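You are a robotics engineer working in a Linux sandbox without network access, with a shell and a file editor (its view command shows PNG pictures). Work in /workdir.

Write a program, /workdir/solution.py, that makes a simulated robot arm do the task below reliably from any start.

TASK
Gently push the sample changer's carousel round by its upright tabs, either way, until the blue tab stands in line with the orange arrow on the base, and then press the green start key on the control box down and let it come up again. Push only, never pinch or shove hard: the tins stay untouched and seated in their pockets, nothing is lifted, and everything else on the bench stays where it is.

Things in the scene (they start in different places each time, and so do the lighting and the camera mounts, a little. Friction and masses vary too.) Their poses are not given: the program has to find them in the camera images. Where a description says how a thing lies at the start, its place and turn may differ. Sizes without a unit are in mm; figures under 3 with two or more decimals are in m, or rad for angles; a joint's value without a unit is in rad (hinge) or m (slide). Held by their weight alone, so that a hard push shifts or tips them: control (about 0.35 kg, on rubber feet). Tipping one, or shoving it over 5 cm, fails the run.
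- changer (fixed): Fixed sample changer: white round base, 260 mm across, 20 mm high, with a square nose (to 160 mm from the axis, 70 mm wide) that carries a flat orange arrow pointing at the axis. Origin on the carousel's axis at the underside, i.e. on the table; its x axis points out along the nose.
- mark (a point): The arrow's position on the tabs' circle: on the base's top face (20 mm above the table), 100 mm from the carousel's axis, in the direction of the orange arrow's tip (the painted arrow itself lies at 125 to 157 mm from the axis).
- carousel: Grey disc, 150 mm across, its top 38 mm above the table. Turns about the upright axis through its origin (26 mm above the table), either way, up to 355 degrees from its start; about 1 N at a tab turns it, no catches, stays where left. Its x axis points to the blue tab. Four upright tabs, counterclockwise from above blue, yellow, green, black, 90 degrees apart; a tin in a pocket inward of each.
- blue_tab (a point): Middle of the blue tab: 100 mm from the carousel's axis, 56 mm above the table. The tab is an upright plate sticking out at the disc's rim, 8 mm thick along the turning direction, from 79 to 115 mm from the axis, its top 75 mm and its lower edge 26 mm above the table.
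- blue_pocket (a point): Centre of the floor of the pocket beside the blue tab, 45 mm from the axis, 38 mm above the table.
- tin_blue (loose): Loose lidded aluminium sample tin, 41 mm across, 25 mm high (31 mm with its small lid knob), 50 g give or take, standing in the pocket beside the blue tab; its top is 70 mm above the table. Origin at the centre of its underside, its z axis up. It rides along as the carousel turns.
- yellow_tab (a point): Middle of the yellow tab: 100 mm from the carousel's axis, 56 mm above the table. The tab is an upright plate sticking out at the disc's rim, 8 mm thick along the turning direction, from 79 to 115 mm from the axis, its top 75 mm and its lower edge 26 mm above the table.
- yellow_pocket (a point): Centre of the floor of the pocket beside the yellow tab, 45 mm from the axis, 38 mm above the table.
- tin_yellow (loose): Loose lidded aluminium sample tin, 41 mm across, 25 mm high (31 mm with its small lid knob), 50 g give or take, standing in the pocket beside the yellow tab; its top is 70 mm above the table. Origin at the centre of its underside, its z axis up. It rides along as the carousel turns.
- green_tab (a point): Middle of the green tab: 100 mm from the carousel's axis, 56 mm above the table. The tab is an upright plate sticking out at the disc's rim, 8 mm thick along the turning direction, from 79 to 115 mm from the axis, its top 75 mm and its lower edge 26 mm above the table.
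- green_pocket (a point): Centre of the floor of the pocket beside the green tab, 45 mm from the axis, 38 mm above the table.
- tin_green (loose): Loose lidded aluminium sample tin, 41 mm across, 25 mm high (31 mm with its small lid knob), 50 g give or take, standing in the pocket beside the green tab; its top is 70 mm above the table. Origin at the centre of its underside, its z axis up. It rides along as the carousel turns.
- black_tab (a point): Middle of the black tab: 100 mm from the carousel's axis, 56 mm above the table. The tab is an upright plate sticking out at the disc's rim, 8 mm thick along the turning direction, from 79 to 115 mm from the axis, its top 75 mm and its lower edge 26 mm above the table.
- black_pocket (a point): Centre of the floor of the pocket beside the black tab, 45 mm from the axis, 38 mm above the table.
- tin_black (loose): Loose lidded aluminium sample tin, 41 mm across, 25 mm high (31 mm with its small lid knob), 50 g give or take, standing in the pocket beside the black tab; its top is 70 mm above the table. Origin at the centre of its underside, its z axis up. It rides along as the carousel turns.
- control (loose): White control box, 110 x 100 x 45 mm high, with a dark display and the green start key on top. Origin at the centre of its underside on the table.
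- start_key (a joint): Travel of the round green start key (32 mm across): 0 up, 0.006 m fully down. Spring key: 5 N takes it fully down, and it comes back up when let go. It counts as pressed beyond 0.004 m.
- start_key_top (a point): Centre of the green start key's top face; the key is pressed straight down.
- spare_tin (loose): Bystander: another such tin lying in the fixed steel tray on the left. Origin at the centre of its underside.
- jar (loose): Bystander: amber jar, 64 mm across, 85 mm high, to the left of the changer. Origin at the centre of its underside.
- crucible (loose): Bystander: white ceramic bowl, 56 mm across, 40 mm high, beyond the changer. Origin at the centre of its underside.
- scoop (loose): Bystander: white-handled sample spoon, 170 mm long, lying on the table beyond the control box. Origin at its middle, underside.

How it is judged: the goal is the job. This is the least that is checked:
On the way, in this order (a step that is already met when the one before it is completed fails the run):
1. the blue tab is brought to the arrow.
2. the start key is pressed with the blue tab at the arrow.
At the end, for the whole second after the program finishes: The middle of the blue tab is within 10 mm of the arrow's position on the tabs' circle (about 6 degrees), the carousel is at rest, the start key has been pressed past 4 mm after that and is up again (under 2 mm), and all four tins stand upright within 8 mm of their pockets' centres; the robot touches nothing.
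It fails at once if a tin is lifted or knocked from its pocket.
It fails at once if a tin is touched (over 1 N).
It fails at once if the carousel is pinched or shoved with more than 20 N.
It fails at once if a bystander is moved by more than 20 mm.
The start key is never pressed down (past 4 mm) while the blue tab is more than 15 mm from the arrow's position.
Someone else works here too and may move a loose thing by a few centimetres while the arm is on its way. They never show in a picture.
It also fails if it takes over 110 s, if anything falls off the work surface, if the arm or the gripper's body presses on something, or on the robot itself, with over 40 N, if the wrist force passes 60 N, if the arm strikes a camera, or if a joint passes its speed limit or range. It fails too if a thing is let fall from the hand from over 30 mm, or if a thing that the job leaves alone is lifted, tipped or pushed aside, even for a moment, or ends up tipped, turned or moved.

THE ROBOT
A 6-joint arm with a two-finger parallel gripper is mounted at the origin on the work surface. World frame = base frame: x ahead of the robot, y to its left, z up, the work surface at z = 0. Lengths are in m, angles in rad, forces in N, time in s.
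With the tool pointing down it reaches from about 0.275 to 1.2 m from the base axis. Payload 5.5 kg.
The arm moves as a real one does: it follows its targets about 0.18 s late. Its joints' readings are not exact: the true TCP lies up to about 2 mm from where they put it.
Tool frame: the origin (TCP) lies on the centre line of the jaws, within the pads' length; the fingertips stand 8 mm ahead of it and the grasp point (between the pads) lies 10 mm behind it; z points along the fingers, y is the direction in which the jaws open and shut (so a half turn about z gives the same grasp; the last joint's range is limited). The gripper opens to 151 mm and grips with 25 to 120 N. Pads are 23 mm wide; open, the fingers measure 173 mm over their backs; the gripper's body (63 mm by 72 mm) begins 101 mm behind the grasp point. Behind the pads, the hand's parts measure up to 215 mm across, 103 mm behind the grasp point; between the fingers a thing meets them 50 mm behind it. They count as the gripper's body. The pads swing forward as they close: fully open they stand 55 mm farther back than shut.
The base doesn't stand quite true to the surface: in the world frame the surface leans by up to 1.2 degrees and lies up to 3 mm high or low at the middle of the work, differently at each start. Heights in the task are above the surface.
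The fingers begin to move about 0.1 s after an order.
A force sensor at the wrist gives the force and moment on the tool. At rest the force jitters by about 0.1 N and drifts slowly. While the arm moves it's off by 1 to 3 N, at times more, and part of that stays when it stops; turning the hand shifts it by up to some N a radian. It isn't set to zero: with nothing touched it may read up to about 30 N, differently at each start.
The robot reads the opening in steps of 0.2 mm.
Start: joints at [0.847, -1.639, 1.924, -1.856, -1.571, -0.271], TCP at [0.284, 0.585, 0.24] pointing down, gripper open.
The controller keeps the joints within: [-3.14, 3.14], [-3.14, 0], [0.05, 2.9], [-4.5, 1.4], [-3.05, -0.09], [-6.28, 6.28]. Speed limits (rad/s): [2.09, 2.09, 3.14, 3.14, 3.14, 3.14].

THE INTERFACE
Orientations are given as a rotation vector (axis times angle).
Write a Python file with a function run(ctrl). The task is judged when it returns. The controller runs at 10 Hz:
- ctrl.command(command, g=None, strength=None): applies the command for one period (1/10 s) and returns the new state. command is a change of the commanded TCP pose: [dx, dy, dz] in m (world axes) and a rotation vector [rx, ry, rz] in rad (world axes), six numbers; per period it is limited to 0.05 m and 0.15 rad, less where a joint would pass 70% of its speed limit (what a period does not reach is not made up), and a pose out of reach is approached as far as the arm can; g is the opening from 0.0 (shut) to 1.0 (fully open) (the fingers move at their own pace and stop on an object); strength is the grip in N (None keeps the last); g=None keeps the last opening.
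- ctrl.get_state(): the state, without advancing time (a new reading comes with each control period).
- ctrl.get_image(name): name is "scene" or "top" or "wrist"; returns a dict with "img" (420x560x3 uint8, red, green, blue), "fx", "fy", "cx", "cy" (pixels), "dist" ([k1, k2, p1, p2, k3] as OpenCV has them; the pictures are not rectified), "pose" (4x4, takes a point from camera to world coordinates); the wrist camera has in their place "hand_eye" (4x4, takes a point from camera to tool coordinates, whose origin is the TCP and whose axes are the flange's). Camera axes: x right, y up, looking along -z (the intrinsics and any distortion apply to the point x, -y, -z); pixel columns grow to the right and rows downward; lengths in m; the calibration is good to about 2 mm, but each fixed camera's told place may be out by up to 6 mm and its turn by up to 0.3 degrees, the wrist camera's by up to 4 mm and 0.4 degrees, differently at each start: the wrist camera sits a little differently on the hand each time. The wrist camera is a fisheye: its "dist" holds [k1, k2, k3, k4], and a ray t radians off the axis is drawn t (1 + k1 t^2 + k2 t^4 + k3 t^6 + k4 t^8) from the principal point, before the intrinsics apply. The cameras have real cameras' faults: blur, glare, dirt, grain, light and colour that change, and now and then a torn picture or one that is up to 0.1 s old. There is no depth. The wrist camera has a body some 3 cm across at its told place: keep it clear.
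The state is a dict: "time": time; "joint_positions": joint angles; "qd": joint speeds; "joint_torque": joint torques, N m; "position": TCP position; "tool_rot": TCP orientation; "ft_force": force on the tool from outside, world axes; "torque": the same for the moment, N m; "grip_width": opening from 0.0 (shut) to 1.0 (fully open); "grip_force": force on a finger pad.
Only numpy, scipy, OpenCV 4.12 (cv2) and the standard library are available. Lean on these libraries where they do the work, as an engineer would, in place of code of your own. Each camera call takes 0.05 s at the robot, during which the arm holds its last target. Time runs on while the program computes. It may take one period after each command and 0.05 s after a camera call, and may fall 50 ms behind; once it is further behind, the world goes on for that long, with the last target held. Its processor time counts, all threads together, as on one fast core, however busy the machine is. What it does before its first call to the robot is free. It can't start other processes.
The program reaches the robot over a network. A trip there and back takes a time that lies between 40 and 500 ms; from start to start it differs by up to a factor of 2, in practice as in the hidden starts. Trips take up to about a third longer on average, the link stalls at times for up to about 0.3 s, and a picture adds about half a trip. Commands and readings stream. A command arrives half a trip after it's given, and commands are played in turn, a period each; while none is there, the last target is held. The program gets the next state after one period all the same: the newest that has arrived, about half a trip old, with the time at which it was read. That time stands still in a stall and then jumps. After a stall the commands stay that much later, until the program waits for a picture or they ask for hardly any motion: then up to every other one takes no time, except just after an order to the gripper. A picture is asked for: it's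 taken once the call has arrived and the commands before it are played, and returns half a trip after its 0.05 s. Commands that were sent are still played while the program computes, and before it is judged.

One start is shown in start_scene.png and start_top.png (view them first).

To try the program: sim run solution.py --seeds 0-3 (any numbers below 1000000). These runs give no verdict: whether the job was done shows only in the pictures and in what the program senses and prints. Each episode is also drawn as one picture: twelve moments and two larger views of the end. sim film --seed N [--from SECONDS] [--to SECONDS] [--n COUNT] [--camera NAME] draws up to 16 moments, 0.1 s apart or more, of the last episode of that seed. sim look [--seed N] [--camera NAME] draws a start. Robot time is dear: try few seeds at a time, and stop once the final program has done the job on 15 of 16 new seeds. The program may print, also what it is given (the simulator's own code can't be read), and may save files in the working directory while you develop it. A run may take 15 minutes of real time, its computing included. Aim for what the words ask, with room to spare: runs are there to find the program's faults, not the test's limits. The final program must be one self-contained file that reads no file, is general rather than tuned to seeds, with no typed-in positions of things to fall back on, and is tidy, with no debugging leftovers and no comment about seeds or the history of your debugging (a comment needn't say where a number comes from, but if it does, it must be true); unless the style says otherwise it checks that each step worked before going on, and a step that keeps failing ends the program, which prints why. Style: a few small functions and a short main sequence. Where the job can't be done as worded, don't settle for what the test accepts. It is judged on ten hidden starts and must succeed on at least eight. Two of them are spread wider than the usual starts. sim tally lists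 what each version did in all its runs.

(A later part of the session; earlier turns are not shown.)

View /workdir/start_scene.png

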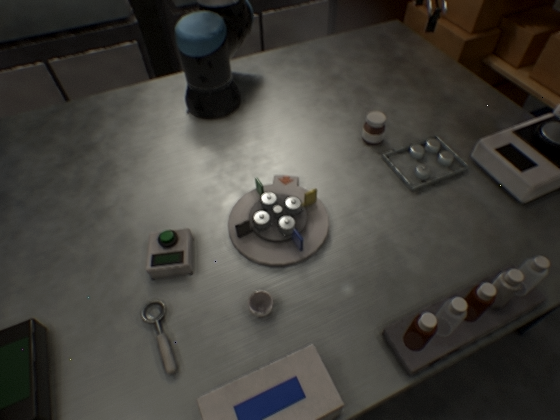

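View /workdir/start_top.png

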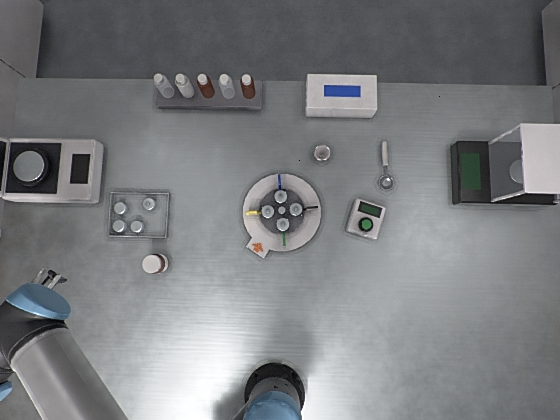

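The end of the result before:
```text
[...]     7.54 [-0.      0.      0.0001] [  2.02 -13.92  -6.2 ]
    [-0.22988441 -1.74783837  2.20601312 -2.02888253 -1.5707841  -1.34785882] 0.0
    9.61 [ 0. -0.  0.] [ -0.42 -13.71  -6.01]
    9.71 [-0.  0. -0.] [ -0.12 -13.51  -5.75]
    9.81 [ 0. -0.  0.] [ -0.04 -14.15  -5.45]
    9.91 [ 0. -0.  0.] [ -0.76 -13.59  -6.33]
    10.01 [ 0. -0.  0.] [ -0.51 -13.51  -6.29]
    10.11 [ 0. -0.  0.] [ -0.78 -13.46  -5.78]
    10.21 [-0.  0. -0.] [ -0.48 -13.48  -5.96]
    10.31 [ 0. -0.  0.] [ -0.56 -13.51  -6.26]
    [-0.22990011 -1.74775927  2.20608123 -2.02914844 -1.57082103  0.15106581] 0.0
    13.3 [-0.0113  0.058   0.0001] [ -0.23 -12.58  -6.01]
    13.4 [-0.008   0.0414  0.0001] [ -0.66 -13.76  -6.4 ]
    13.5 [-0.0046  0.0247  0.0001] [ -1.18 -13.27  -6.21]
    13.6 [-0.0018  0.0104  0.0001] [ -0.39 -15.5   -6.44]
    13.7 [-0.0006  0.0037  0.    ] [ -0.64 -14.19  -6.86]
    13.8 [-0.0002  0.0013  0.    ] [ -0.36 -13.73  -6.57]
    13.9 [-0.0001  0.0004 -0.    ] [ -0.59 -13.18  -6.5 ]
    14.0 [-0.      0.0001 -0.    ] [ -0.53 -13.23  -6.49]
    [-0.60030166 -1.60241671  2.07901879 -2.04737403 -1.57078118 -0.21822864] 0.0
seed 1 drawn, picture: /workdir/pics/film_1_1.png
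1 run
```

```bash
cd /workdir; python3 -c "
import cv2,numpy as np,pickle
L=pickle.load(open('data/probe.pkl','rb'))
I=[l[1]['img'][...,::-1] for l in L[3:]]
print([l[0] for l in L[3:]])
W=[cv2.resize(l[1]['img'][...,::-1],None,fx=1.6,fy=1.6,interpolation=cv2.INTER_CUBIC) for l in L[3:] if l[0]=='wrist']
cv2.imwrite('m.png',np.vstack([np.hstack(W[:2]),np.hstack(W[2:])]))
W=[l[1]['img'][...,::-1] for l in L[3:] if l[0]!='wrist']
cv2.imwrite('m2.png',np.vstack([np.hstack(W[:2]),np.hstack(W[2:])]))"
```

View /workdir/m.png

View /workdir/pics/film_1_1.png

```text
['wrist', 'top', 'scene', 'wrist', 'wrist', 'top', 'scene', 'wrist']
```

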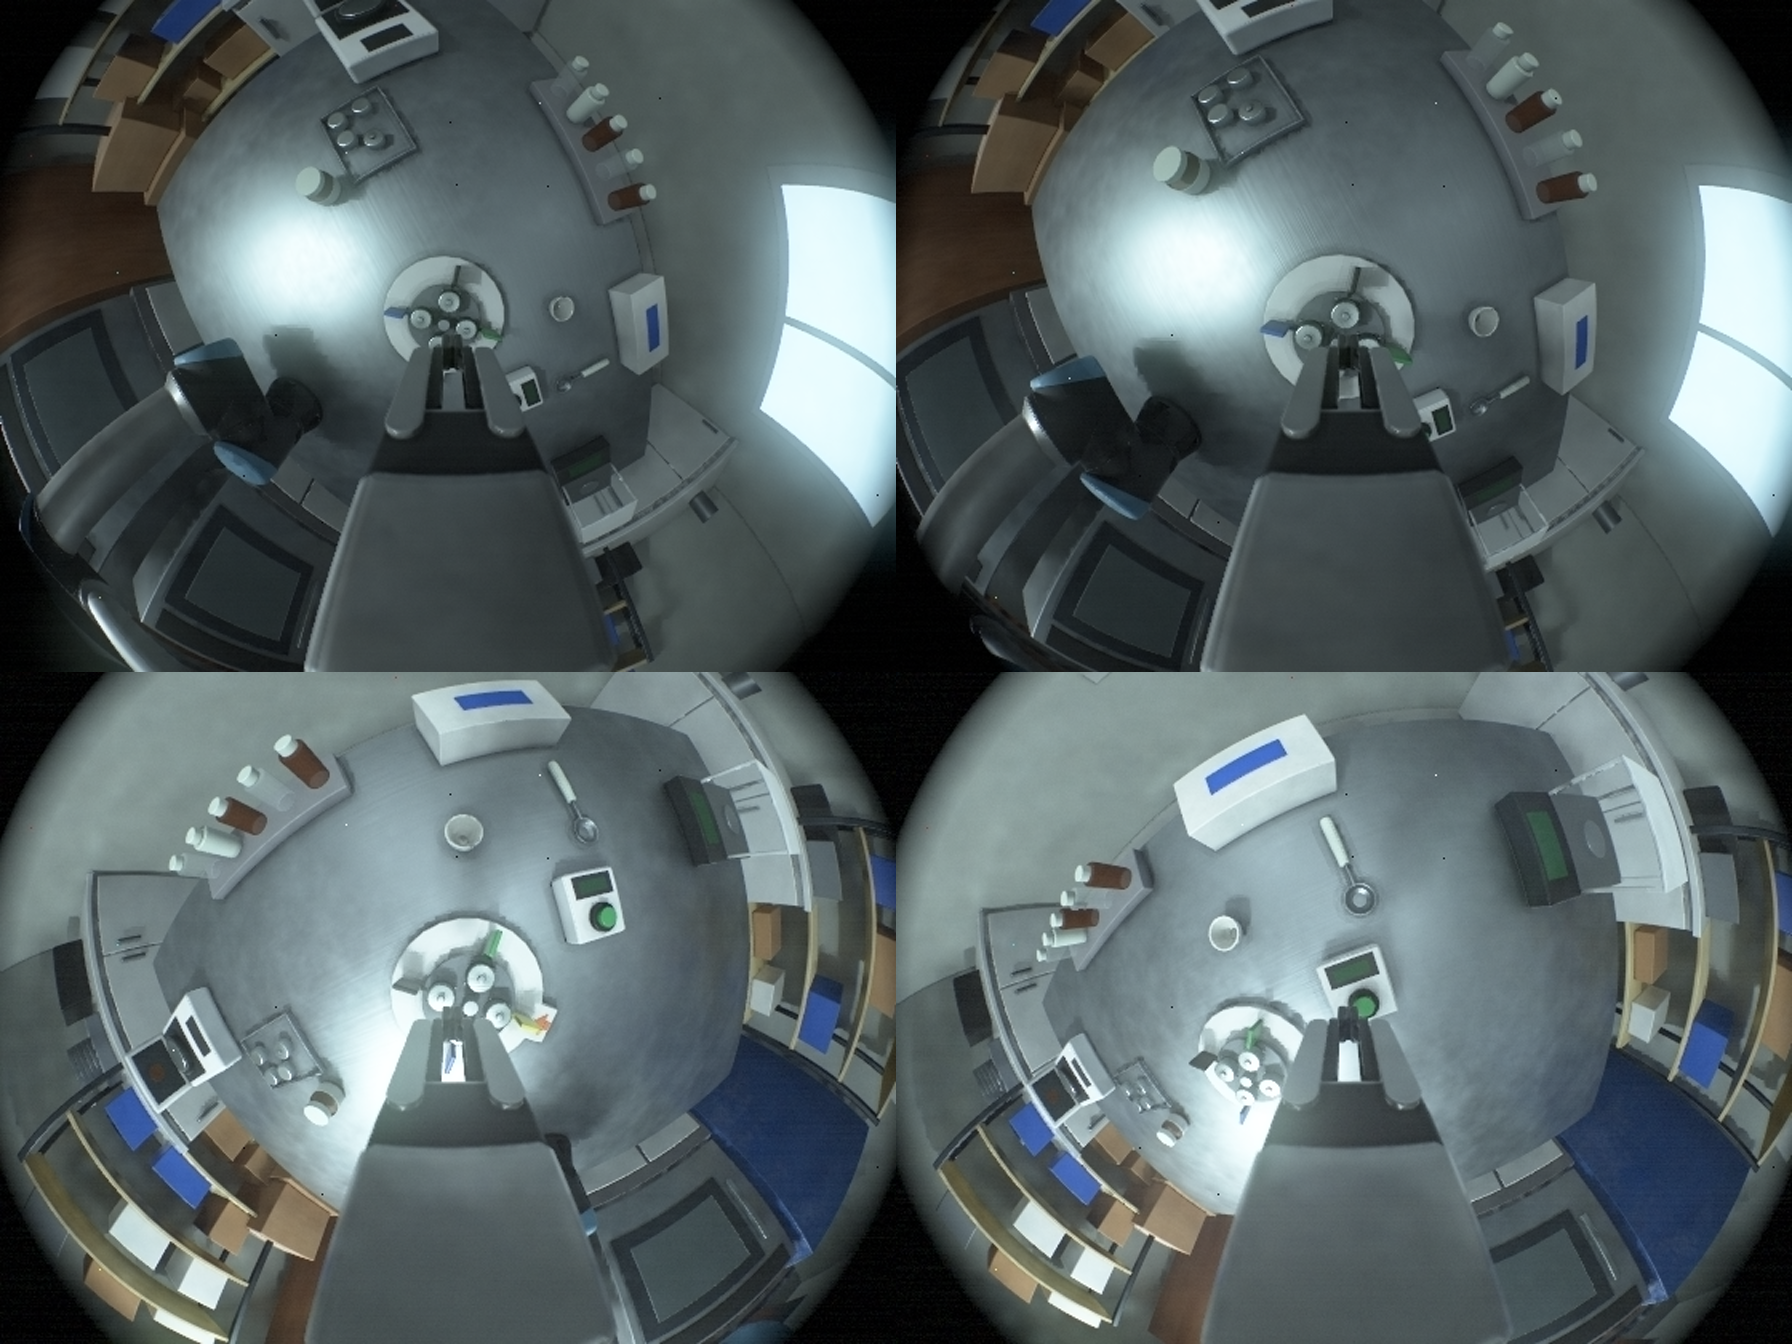

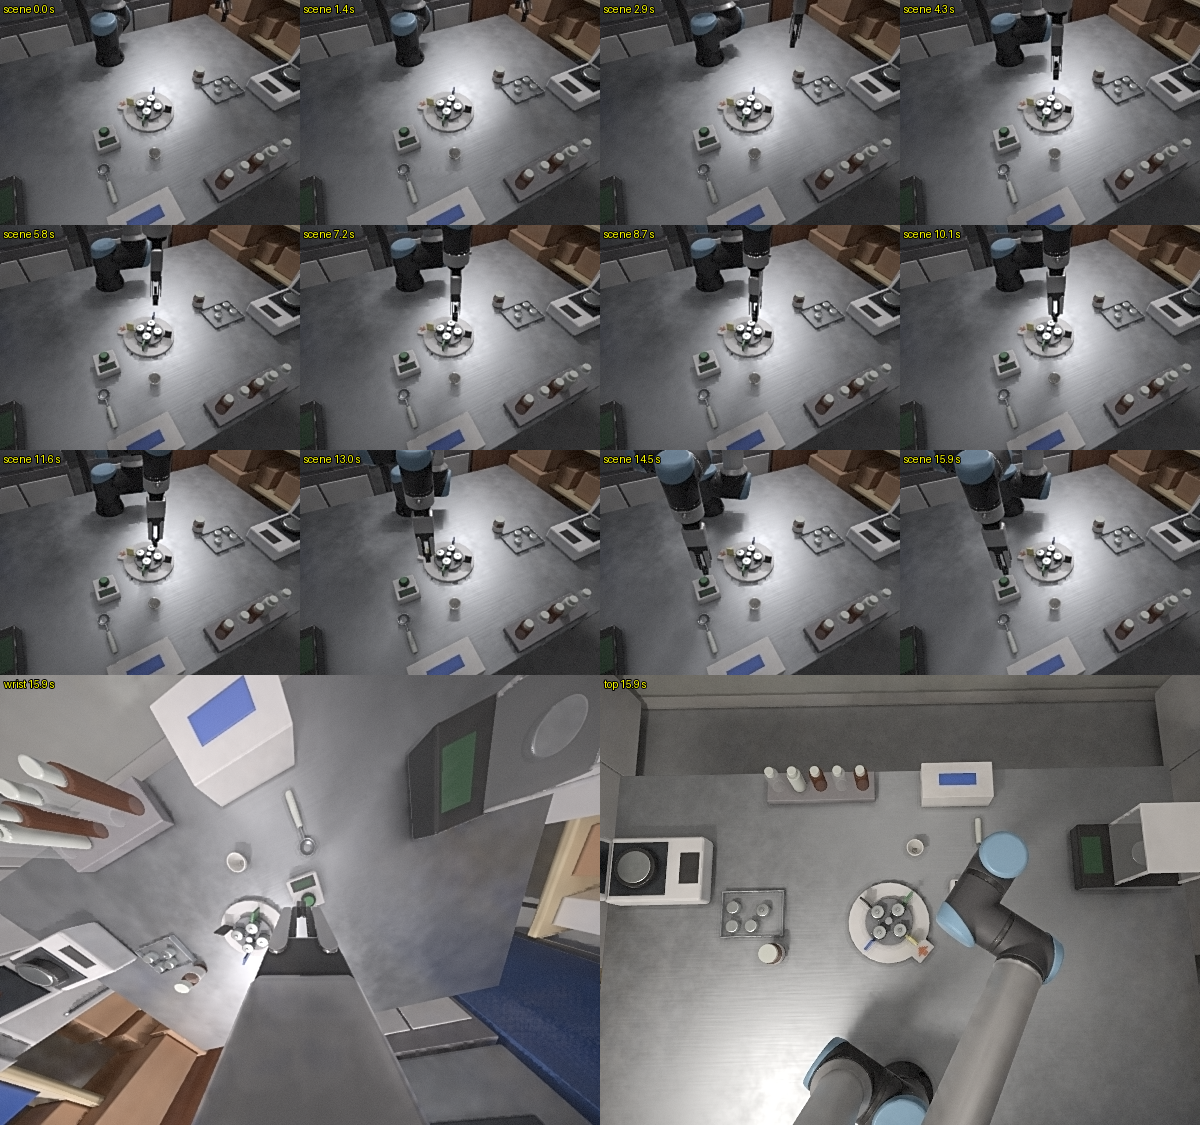

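```bash
cd /workdir; cat > rect.py <<'E'
import cv2,numpy as np,pickle
from scipy.spatial.transform import Rotation as R
def proj(im,s,P):
    if 'pose' in im: T=im['pose']
    else:
        T=np.eye(4);T[:3,:3]=R.from_rotvec(s['tool_rot']).as_matrix();T[:3,3]=s['position'];T=T@im['hand_eye']
    c=((P.reshape(-1,3)-T[:3,3])@T[:3,:3])*[1,-1,-1]
    K=np.array([[im['fx'],0,im['cx']],[0,im['fy'],im['cy']],[0,0,1]])
    f=cv2.projectPoints if 'pose' in im else cv2.fisheye.projectPoints
    return f(c[None],np.zeros(3),np.zeros(3),K,im['dist'])[0].reshape(P.shape[:-1]+(2,)).astype('f4')
def rect(im,s,c,z,h,n=440):
    g=np.linspace(h,-h,n);X,Y=np.meshgrid(c[0]+g,c[1]+g,indexing='ij')
    return cv2.remap(im['img'],proj(im,s,np.dstack([X,Y,X*0+z])),None,cv2.INTER_CUBIC)[...,::-1]
if __name__=='__main__':
    L=pickle.load(open('data/probe.pkl','rb'))
    a=[rect(L[i][1],L[i][2],(.52,.04),.02,.19) for i in (0,1,3,7)]
    b=[rect(L[i][1],L[i][2],(.6,-.2),.055,.09) for i in (0,1,7,10)]
    cv2.imwrite('m.png',np.vstack([np.hstack(a),np.hstack(b)]))
E
python3 rect.py
```

View /workdir/m.png

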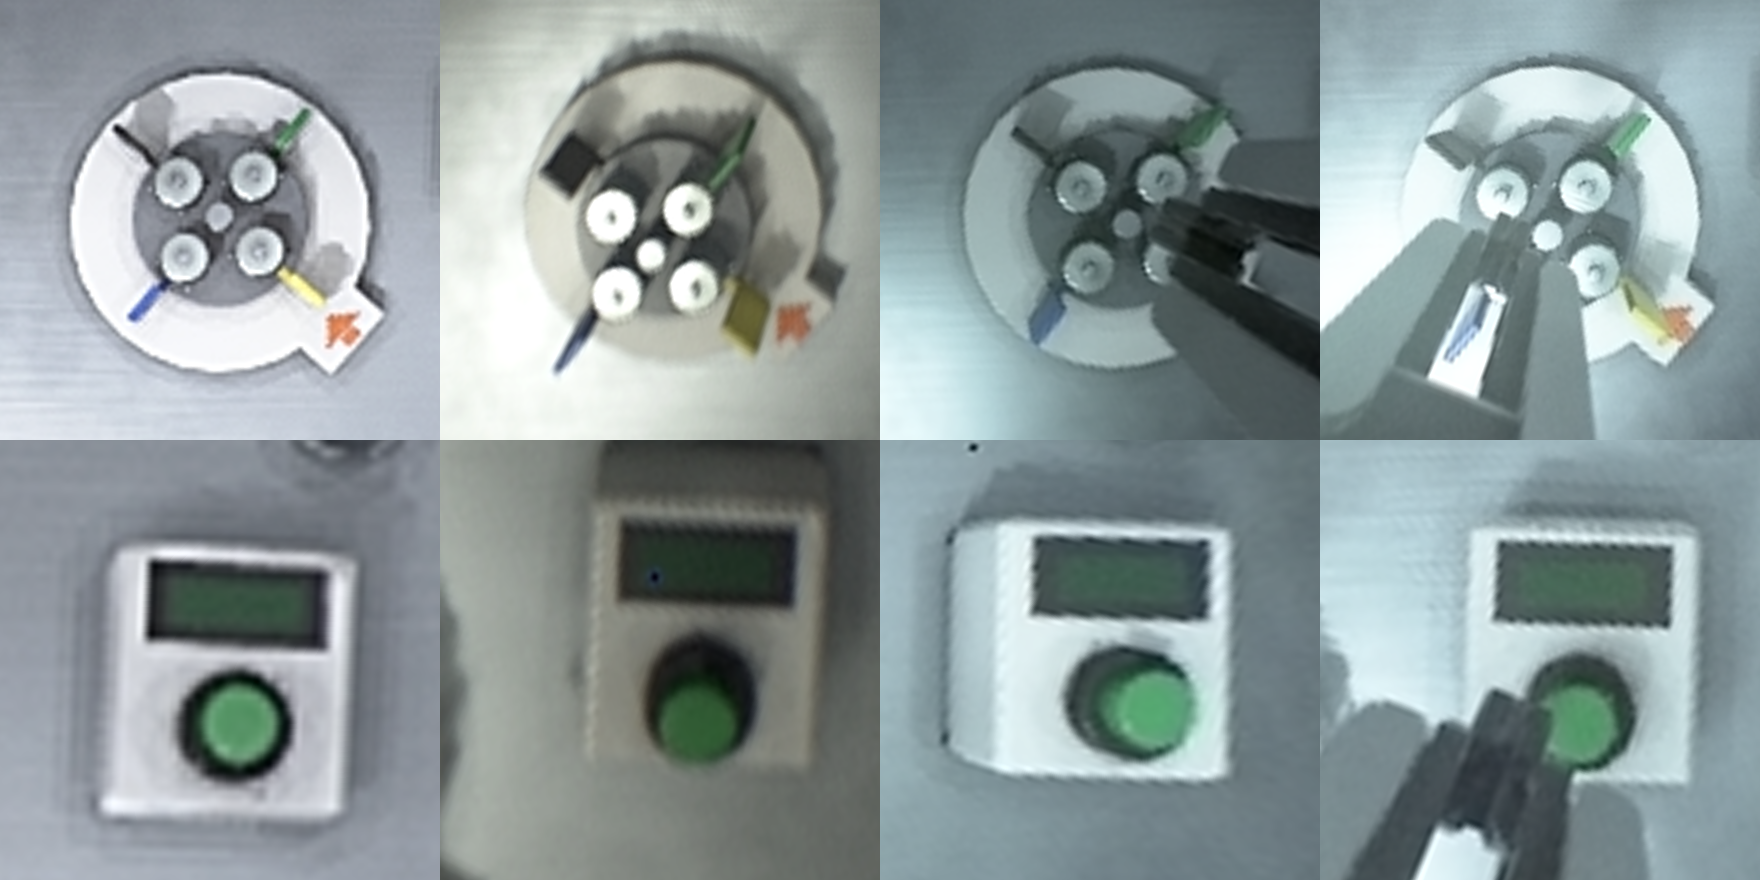

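```bash
cd /workdir; cat > solution.py <<'E'
"""Turn the sample changer's blue tab to the arrow, then press the start key.

The top camera finds things roughly and the wrist camera measures them. The shut
fingers push the tab opposite the blue one; the key is pressed by feel.
"""
import cv2
import numpy as np
from scipy.spatial.transform import Rotation

# Sizes of things (m); heights are above the table.
BASE_R, BASE_Z = 0.130, 0.020
DISC_R, DISC_Z = 0.075, 0.038
TAB_Z, TAB_HALF = 0.056, 0.004
KEY_Z, KEY_TRAVEL = 0.058, 0.006
TIP = 0.008                 # fingertips ahead of the TCP
FINGER_HALF = 0.012         # half the thickness of the shut fingers
CAMERA_AHEAD = 0.088        # wrist camera along the tool's x axis

# Motion (m, rad, s, N).
PERIOD = 0.1
TRAVEL_Z = 0.14             # TCP height that clears everything near the changer
PUSH_R, PUSH_Z = 0.103, 0.060
PUSH_RATE = 0.35            # turning speed of the carousel
CREEP_RATE = 0.12           # ... when meeting a tab and at the end of a push
ALIGNED = np.radians(1.5)
BUMP_FORCE = 10.0
KEY_TOUCH, KEY_DOWN = 1.2, 6.0
KEY_SEARCH = 0.010          # doubt about the key's height


class Failure(Exception):
    """A step did not work."""


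def wrap(angle):
    return (angle + np.pi) % (2 * np.pi) - np.pi


def polar(radius, angle):
    return radius * np.array([np.cos(angle), np.sin(angle)])


def bearing(vector):
    return np.arctan2(vector[1], vector[0])


def retry(what, step, tries=3):
    for _ in range(tries):
        try:
            return step()
        except Failure as error:
            print(f"{what}: {error}")
    raise Failure(f"{what} failed {tries} times")


class Arm:
    """Moves the downward-pointing, shut hand; a pose is [x, y, z, yaw]."""

    def __init__(self, ctrl):
        self.ctrl = ctrl
        self.state = ctrl.get_state()
        self.target = self.pose()

    def pose(self):
        x_axis = Rotation.from_rotvec(self.state["tool_rot"]).as_matrix()[:, 0]
        return np.r_[self.state["position"], bearing(x_axis)]

    def step(self, pose):
        change = pose - self.target
        self.state = self.ctrl.command(np.r_[change[:3], 0, 0, change[3]], g=0.0, strength=25)
        self.target = np.array(pose)

    def follow(self, path, guarded=False):
        """Play one pose a period; if guarded, a sudden force turns the hand back."""
        forces = [self.state["ft_force"]]
        for i, pose in enumerate(path):
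            self.step(pose)
            forces.append(self.state["ft_force"])
            if guarded and np.linalg.norm(forces[-1] - np.median(forces[-12:], axis=0)) > BUMP_FORCE:
                self.follow(path[max(i - 8, 0):i][::-1])
                raise Failure("the hand met something hard")

    def move(self, xy, z, yaw, speed=0.25, guarded=False):
        """Go in a straight line, easing in and out, at the given mean speed."""
        change = np.r_[xy, z, yaw] - self.target
        seconds = max(np.linalg.norm(change[:3]) / speed, abs(change[3]) / 0.9, 0.3)
        phase = np.linspace(0, np.pi, int(np.ceil(seconds / PERIOD)) + 1)[1:]
        self.follow(self.target + np.outer((1 - np.cos(phase)) / 2, change), guarded)

    def move_z(self, z, speed=0.1, guarded=False):
        self.move(self.target[:2], z, self.target[3], speed, guarded)

    def settle(self):
        """Wait until the readings show the hand at its target."""
        for _ in range(30):
            self.step(self.target)
            error = self.pose() - self.target
            if np.linalg.norm(error[:3]) < 0.0005 and abs(wrap(error[3])) < 0.003:
                return
        raise Failure("the hand did not reach its target")

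    def feel(self, seconds):
        """Hold still; return the height and the upward force at the end."""
        end, forces = self.state["time"] + seconds, []
        while self.state["time"] < end:
            self.step(self.target)
            forces.append(self.state["ft_force"][2])
        return self.state["position"][2], np.mean(forces[-2:])


class View:
    """The median of three pictures (which drops a torn one), with their calibration."""

    def __init__(self, arm, name):
        arm.settle()
        shots = [arm.ctrl.get_image(name) for _ in range(3)]
        shot = shots[0]
        self.image = np.median([s["img"] for s in shots], axis=0).astype(np.float32)
        self.matrix = np.array([[shot["fx"], 0, shot["cx"]], [0, shot["fy"], shot["cy"]], [0, 0, 1]])
        self.dist = np.asarray(shot["dist"], float)
        if name == "wrist":
            state, tool = arm.ctrl.get_state(), np.eye(4)
            tool[:3, :3] = Rotation.from_rotvec(state["tool_rot"]).as_matrix()
            tool[:3, 3] = state["position"]
            self.pose, self.project = tool @ shot["hand_eye"], cv2.fisheye.projectPoints
        else:
            self.pose, self.project = np.asarray(shot["pose"]), cv2.projectPoints

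    def plan(self, centre, half, z, pitch):
        """A white-balanced map of a square of the level plane z, and each pixel's xy."""
        ticks = np.arange(-half, half, pitch)
        xy = np.dstack(np.meshgrid(ticks, ticks, indexing="ij")) + centre
        points = np.c_[xy.reshape(-1, 2), np.full(ticks.size ** 2, z)]
        rays = (points - self.pose[:3, 3]) @ self.pose[:3, :3] * [1, -1, -1]
        pixels = self.project(rays[None], np.zeros(3), np.zeros(3), self.matrix, self.dist)[0]
        rgb = cv2.remap(self.image, pixels.reshape(xy.shape).astype(np.float32), None, cv2.INTER_LINEAR)
        unclipped = rgb[(rgb.min(axis=2) > 10) & (rgb.max(axis=2) < 250)]
        if len(unclipped) < 100:
            raise Failure("the picture is too dark or too bright")
        grey = np.median(unclipped / unclipped.mean(axis=1, keepdims=True), axis=0)
        return rgb / grey, xy


def circle_votes(rgb, radius):
    """For each pixel, how much of a circle round it (radius in pixels) lies along edges."""
    light = cv2.GaussianBlur(np.log(rgb.mean(axis=2) + 10), None, 0.8)
    d_row, d_col = np.gradient(light)
    slope = d_row + 1j * d_col
    edges = slope ** 2 / (abs(slope) ** 2 + 0.03 ** 2)
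    ticks = np.arange(-int(radius) - 5, int(radius) + 6)
    offset = ticks[:, None] + 1j * ticks
    ring = np.exp(-0.5 * (abs(offset) - radius) ** 2)
    kernel = ring / ring.sum() * np.exp(2j * np.angle(offset))
    return sum(cv2.filter2D(part(edges).copy(), -1, part(kernel).copy(), borderType=cv2.BORDER_CONSTANT)
               for part in (np.real, np.imag))


def find_blob(what, colour, xy, allowed, widths, lengths):
    """The middle of the most strongly coloured patch that has a fitting width and length."""
    colour = cv2.GaussianBlur(colour.astype(np.float32), None, 0.8) * allowed
    peaks = cv2.GaussianBlur(colour, None, 1.5)
    for _ in range(8):
        peak = np.unravel_index(peaks.argmax(), peaks.shape)
        if peaks[peak] < 8:
            break
        labels = cv2.connectedComponents(np.uint8(colour > 0.55 * min(peaks[peak], colour[peak])))[1]
        patch = labels == labels[peak]
        width, length = sorted(cv2.minAreaRect(np.float32(1000 * xy[patch]))[1])
        if widths[0] < width / 1000 < widths[1] and lengths[0] < length / 1000 < lengths[1]:
            return xy[patch].mean(axis=0)
        peaks[cv2.dilate(np.uint8(patch), None, iterations=2) > 0] = 0
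    raise Failure(f"cannot see {what}")


def find_axis(view, near, half, pitch):
    """The point that the rims of both the base and the disc run round."""
    votes = 0
    for radius, z in (BASE_R, BASE_Z), (DISC_R, DISC_Z):
        rgb, xy = view.plan(near, half, z, pitch)
        votes = votes + circle_votes(rgb, radius / pitch)
    if votes.max() < 0.5:
        raise Failure("cannot see the changer")
    return xy[np.unravel_index(votes.argmax(), votes.shape)]


def find_bearings(view, axis):
    """The directions of the arrow and of the blue tab from the axis."""
    rgb, xy = view.plan(axis, 0.17, BASE_Z, 0.0015)
    (r, g, b), radius = cv2.split(rgb), np.linalg.norm(xy - axis, axis=2)
    arrow = find_blob("the arrow", r - g - 0.3 * abs(g - b), xy, abs(radius - 0.141) < 0.027,
                      (0.012, 0.050), (0.018, 0.055))
    rgb, xy = view.plan(axis, 0.17, TAB_Z, 0.0015)
    r, g, b = cv2.split(rgb)
    blue = find_blob("the blue tab", b - np.maximum(r, g), xy, abs(radius - 0.100) < 0.035,
                     (0.003, 0.035), (0.020, 0.070))
    return bearing(arrow - axis), bearing(blue - axis)


def find_key(view, near, half, pitch, axis):
    """The round green patch that is not on the changer."""
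    rgb, xy = view.plan(near, half, KEY_Z, pitch)
    r, g, b = cv2.split(rgb)
    return find_blob("the start key", g - np.maximum(r, b), xy, np.linalg.norm(xy - axis, axis=2) > BASE_R + 0.01,
                     (0.022, 0.040), (0.022, 0.044))


def survey(arm):
    """Rough axis, arrow and blue tab directions and key place, from the top camera."""
    view = View(arm, "top")
    eye, back = view.pose[:3, 3], view.pose[:3, 2]
    middle = (eye - back * eye[2] / back[2])[:2]
    axis = find_axis(view, middle, 0.48, 0.004)
    return axis, *find_bearings(view, axis), find_key(view, middle, 0.55, 0.004, axis)


def measure_changer(arm, axis, yaw):
    """Look down on the arrow's side; return the axis, the arrow's direction and the turn to go."""
    arm.move_z(max(arm.target[2], TRAVEL_Z))
    arm.move(axis + polar(0.05 - CAMERA_AHEAD, yaw), TRAVEL_Z, yaw)
    view = View(arm, "wrist")
    axis = find_axis(view, axis, 0.165, 0.002)
    arrow, blue = find_bearings(view, axis)
    return axis, yaw + wrap(arrow - yaw), wrap(arrow - blue)


def push(arm, axis, start, end, gap):
    """Push the tab opposite the blue one so that the blue one goes from start to end.

    The fingers come down gap radians behind the tab and turn with it.
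    """
    way = np.sign(end - start)

    def pose(angle):
        behind = polar(way * (FINGER_HALF + TAB_HALF), angle + np.pi / 2)
        return np.r_[axis - polar(PUSH_R, angle) + behind, PUSH_Z, angle]

    angles = [start - way * gap]
    while angles[-1] != end:
        left = abs(end - angles[-1])
        creeping = way * (angles[-1] - start) < 0.08 or left < 0.05
        stride = PERIOD * (CREEP_RATE if creeping else PUSH_RATE)
        angles.append(angles[-1] + way * stride if left > stride else end)
    arm.move(pose(angles[0])[:2], TRAVEL_Z, angles[0])
    arm.move_z(PUSH_Z, 0.05, guarded=True)
    arm.follow([pose(angle) for angle in angles], guarded=True)
    arm.feel(0.3)
    arm.move(pose(end - way * 0.1)[:2], PUSH_Z, end - way * 0.1, 0.03)


def align(arm, axis, arrow, blue):
    """Push and measure in turn until the blue tab stands at the arrow."""
    half_turn = wrap(arrow - blue) / 2
    yaw = wrap(arrow - half_turn) + half_turn       # keeps the last joint mid-range
    offset, end = 0.0, None                         # offset: hand's angle less the tab's
    for pushes in range(6):
        axis, arrow, turn = retry("measuring the changer", lambda: measure_changer(arm, axis, yaw))
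        print(f"blue tab {np.degrees(turn):.1f} degrees from the arrow")
        if abs(turn) < ALIGNED:
            return
        if pushes == 5:
            break
        if end is None:
            turn = 2 * half_turn + wrap(turn - 2 * half_turn)
        else:
            offset = np.clip(end - (arrow - turn), -0.08, 0.08)
        far = abs(turn) > 0.3                       # a long push stops a little short
        end = arrow + offset - far * np.sign(turn) * 0.07
        push(arm, axis, arrow - turn + offset, end, gap=0.25 if far else 0.15)
    raise Failure("the blue tab would not come to the arrow")


def aim_at_key(arm, key, axis):
    """Close in on the key until two looks in a row agree, as its box may have been moved."""
    yaw = bearing(key)
    arm.move_z(TRAVEL_Z)
    arm.move(key - polar(CAMERA_AHEAD, yaw), TRAVEL_Z, yaw)
    key = find_key(View(arm, "wrist"), key, 0.13, 0.0015, axis)
    for _ in range(3):
        arm.move(key - polar(0.05, yaw), KEY_Z + TIP + 0.03, yaw, 0.1)
        before, key = key, find_key(View(arm, "wrist"), key, 0.09, 0.0015, axis)
        if np.linalg.norm(key - before) < 0.005:
            return key
    raise Failure("the start key does not keep still")


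def press_key(arm, key):
    """Press until the key bottoms, and check by its springy travel that it was the key."""
    hover = KEY_Z + TIP + KEY_SEARCH
    lowest = KEY_Z + TIP - KEY_SEARCH - KEY_TRAVEL
    arm.move(key, arm.target[2], arm.target[3], 0.1)
    arm.move_z(hover, 0.03, guarded=True)
    arm.settle()
    _, zero = arm.feel(0.5)
    force = 0.0
    while force < KEY_TOUCH and arm.target[2] > lowest:
        lead = arm.state["position"][2] - arm.target[2]
        arm.step(arm.target - [0, 0, 0.0004 * (lead < 0.002), 0])
        force = arm.state["ft_force"][2] - zero
    touched = arm.state["position"][2]
    height, reading = arm.feel(0.7)
    while reading - zero < KEY_DOWN and arm.target[2] > lowest:
        arm.step(arm.target - [0, 0, 0.0005, 0])
        height, reading = arm.feel(0.7)
    print(f"key: {1000 * (touched - height):.1f} mm of travel felt, {reading - zero:.1f} N")
    arm.move_z(hover, 0.008)
    arm.move_z(TRAVEL_Z)
    arm.settle()
    if reading - zero < KEY_DOWN or touched - height < KEY_TRAVEL / 2:
        raise Failure("the fingers did not feel the key go down")


def run(ctrl):
    arm = Arm(ctrl)
    try:
        axis, arrow, blue, key = retry("surveying the bench", lambda: survey(arm))
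        align(arm, axis, arrow, blue)
        retry("pressing the start key", lambda: press_key(arm, aim_at_key(arm, key, axis)))
        print("done")
    except Failure as error:
        print(f"stopped: {error}")
        arm.move_z(max(arm.target[2], TRAVEL_Z))
E
cat > tail.py <<'E'

_run=run
def run(ctrl):
    import pickle,zlib
    S=[];I=[]
    class C:
        def command(s,*a,**k):
            st=ctrl.command(*a,**k);S.append((a[0],st));return st
        def get_state(s): return ctrl.get_state()
        def get_image(s,n):
            im=ctrl.get_image(n);I.append((n,im,ctrl.get_state()));return im
    try: _run(C())
    finally:
        tag='%08x'%zlib.crc32(np.asarray(I[0][1]['pose']).tobytes()); print('log',tag)
        pickle.dump((S,I),open(f'data/{tag}.pkl','wb'))
E
cat > offline.py <<'E'
import pickle,numpy as np,cv2,solution as S
class Fake:
    def __init__(s,shots): s.shots=list(shots); s.ctrl=s; s.st=shots[-1][2]
    def settle(s): pass
    def get_image(s,n): return s.shots.pop(0)[1]
    def get_state(s): return s.st
def view(shots): return S.View(Fake(shots),shots[0][0])
E
for s in $(seq 10 49); do sim look --seed $s --camera top >/dev/null; done; ls pics | wc -l
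cat > t1.py <<'E'
from offline import *
import time,glob
L=pickle.load(open('data/probe.pkl','rb'))
T=[]
for f in ['start_top.png']+[f'pics/look_{i}.png' for i in range(1,50) if i!=9]:
    im=dict(L[0][1]); im['img']=cv2.imread(f)[...,::-1]
    sh=[('top',im,L[0][2])]*3
    t=time.process_time()
    try: ax,a,b,k=S.survey(Fake(sh))
    except S.Failure as e: print(f,e); continue
    print(f,ax.round(3),np.degrees([a,S.wrap(a-b)]).round(),k.round(3),round(time.process_time()-t,2))
    v=view(sh); rgb,xy=v.plan(ax+[0.05,-.13],.32,.04,.003); o=np.clip(rgb,0,255).astype('u1').copy()
    px=lambda p:tuple(int(round(x)) for x in ((p-xy[0,0])/.003)[::-1])
    cv2.circle(o,px(ax),43,(255,0,0));cv2.line(o,px(ax),px(ax+S.polar(.12,a)),(255,128,0));cv2.line(o,px(ax),px(ax+S.polar(.08,b)),(0,0,255));cv2.circle(o,px(k),8,(255,0,255))
    T.append(cv2.resize(o[::-1,::-1,::-1],(214,214)))
while len(T)%8:T.append(T[0]*0)
cv2.imwrite('m.png',np.vstack([np.hstack(T[i:i+8]) for i in range(0,len(T),8)]))
E
python3 t1.py
```

View /workdir/m.png

```text
50
start_top.png [ 0.584 -0.009] [145. 142.] [ 0.532 -0.281] 0.22
pics/look_1.png [0.52  0.039] [-132.   88.] [ 0.574 -0.207] 0.18
pics/look_2.png [0.5   0.179] [134. 153.] [ 0.628 -0.143] 0.16
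pics/look_3.png [0.596 0.123] [  0. 176.] [ 0.581 -0.333] 0.16
pics/look_4.png [0.58  0.183] [-26. 106.] [ 0.608 -0.11 ] 0.16
pics/look_5.png [0.632 0.155] [-91. -64.] [ 0.585 -0.326] 0.16
pics/look_6.png [0.504 0.183] [ -56. -136.] [ 0.487 -0.262] 0.16
pics/look_7.png [0.548 0.111] [-120.  102.] [ 0.531 -0.332] 0.16
pics/look_8.png [0.592 0.099] [  96. -148.] [ 0.435 -0.365] 0.15
pics/look_10.png [0.552 0.179] [ 171. -169.] [ 0.509 -0.321] 0.16
pics/look_11.png [0.536 0.011] [-168.  -83.] [ 0.424 -0.378] 0.15
pics/look_12.png [0.58  0.059] [ -19. -100.] [ 0.397 -0.4  ] 0.16
pics/look_13.png [0.548 0.143] [-49. -92.] [ 0.617 -0.295] 0.16
pics/look_14.png [0.552 0.071] [-152.  105.] [ 0.515 -0.299] 0.15
pics/look_15.png [0.604 0.107] [-153. -139.] [ 0.546 -0.173] 0.15
pics/look_16.png [ 0.556 -0.001] [ 43. 173.] [ 0.369 -0.398] 0.15
pics/look_17.png [0.592 0.127] [-49. 152.] [ 0.591 -0.24 ] 0.16
pics/look_18.png [0.528 0.163] [-64.  67.] [ 0.408 -0.197] 0.15
pics/look_19.png [0.528 0.087] [-13. -67.] [ 0.417 -0.311] 0.15
pics/look_20.png [0.584 0.015] [17. 56.] [ 0.485 -0.227] 0.15
pics/look_21.png [0.492 0.159] [-100. -140.] [ 0.354 -0.387] 0.15
pics/look_22.png [0.58  0.047] [52. 90.] [ 0.476 -0.369] 0.15
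pics/look_23.png [0.508 0.119] [ -90. -136.] [ 0.487 -0.211] 0.15
pics/look_24.png [0.5   0.171] [ -3. -74.] [ 0.396 -0.207] 0.15
pics/look_25.png [0.564 0.035] [-11. -71.] [ 0.657 -0.185] 0.14
pics/look_26.png [ 0.62  -0.033] [ 114. -111.] [ 0.51  -0.267] 0.15
pics/look_27.png [0.56  0.103] [59. 75.] [ 0.621 -0.25 ] 0.14
pics/look_28.png [0.496 0.167] [-145.   67.] [ 0.492 -0.18 ] 0.15
pics/look_29.png [0.584 0.087] [-5. 52.] [ 0.521 -0.365] 0.15
pics/look_30.png [0.516 0.091] [ 17. -78.] [ 0.492 -0.414] 0.15
pics/look_31.png [0.564 0.095] [-13. -96.] [ 0.622 -0.117] 0.15
pics/look_32.png [0.644 0.075] [-76. 137.] [ 0.648 -0.242] 0.15
pics/look_33.png [0.56  0.039] [-87. 168.] [ 0.568 -0.233] 0.16
pics/look_34.png [0.552 0.099] [35. 76.] [ 0.454 -0.301] 0.15
pics/look_35.png [0.588 0.135] [ 30. -95.] [ 0.556 -0.262] 0.15
pics/look_36.png [0.556 0.131] [-19.  82.] [ 0.437 -0.37 ] 0.16
pics/look_37.png [0.504 0.023] [ 74. -65.] [ 0.465 -0.336] 0.16
pics/look_38.png [0.608 0.007] [ 20. 177.] [ 0.472 -0.392] 0.16
pics/look_39.png [0.5   0.183] [ -60. -106.] [ 0.639 -0.23 ] 0.16
pics/look_40.png [0.54  0.035] [ 174. -141.] [ 0.612 -0.223] 0.16
pics/look_41.png [0.544 0.035] [ 76. 135.] [ 0.523 -0.363] 0.15
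pics/look_42.png [0.608 0.031] [ 41. 103.] [ 0.602 -0.298] 0.16
pics/look_43.png [0.544 0.139] [-133.  171.] [ 0.431 -0.284] 0.15
pics/look_44.png [0.5   0.159] [-60.  91.] [ 0.452 -0.357] 0.16
pics/look_45.png [0.58  0.167] [153. 101.] [ 0.603 -0.296] 0.15
pics/look_46.png [0.592 0.091] [ -90. -123.] [ 0.659 -0.273] 0.16
pics/look_47.png [0.604 0.163] [-153.   87.] [ 0.538 -0.315] 0.15
pics/look_48.png [ 0.644 -0.009] [ 38. 172.] [ 0.45  -0.279] 0.15
pics/look_49.png [0.536 0.015] [39. 51.] [ 0.467 -0.306] 0.16
```

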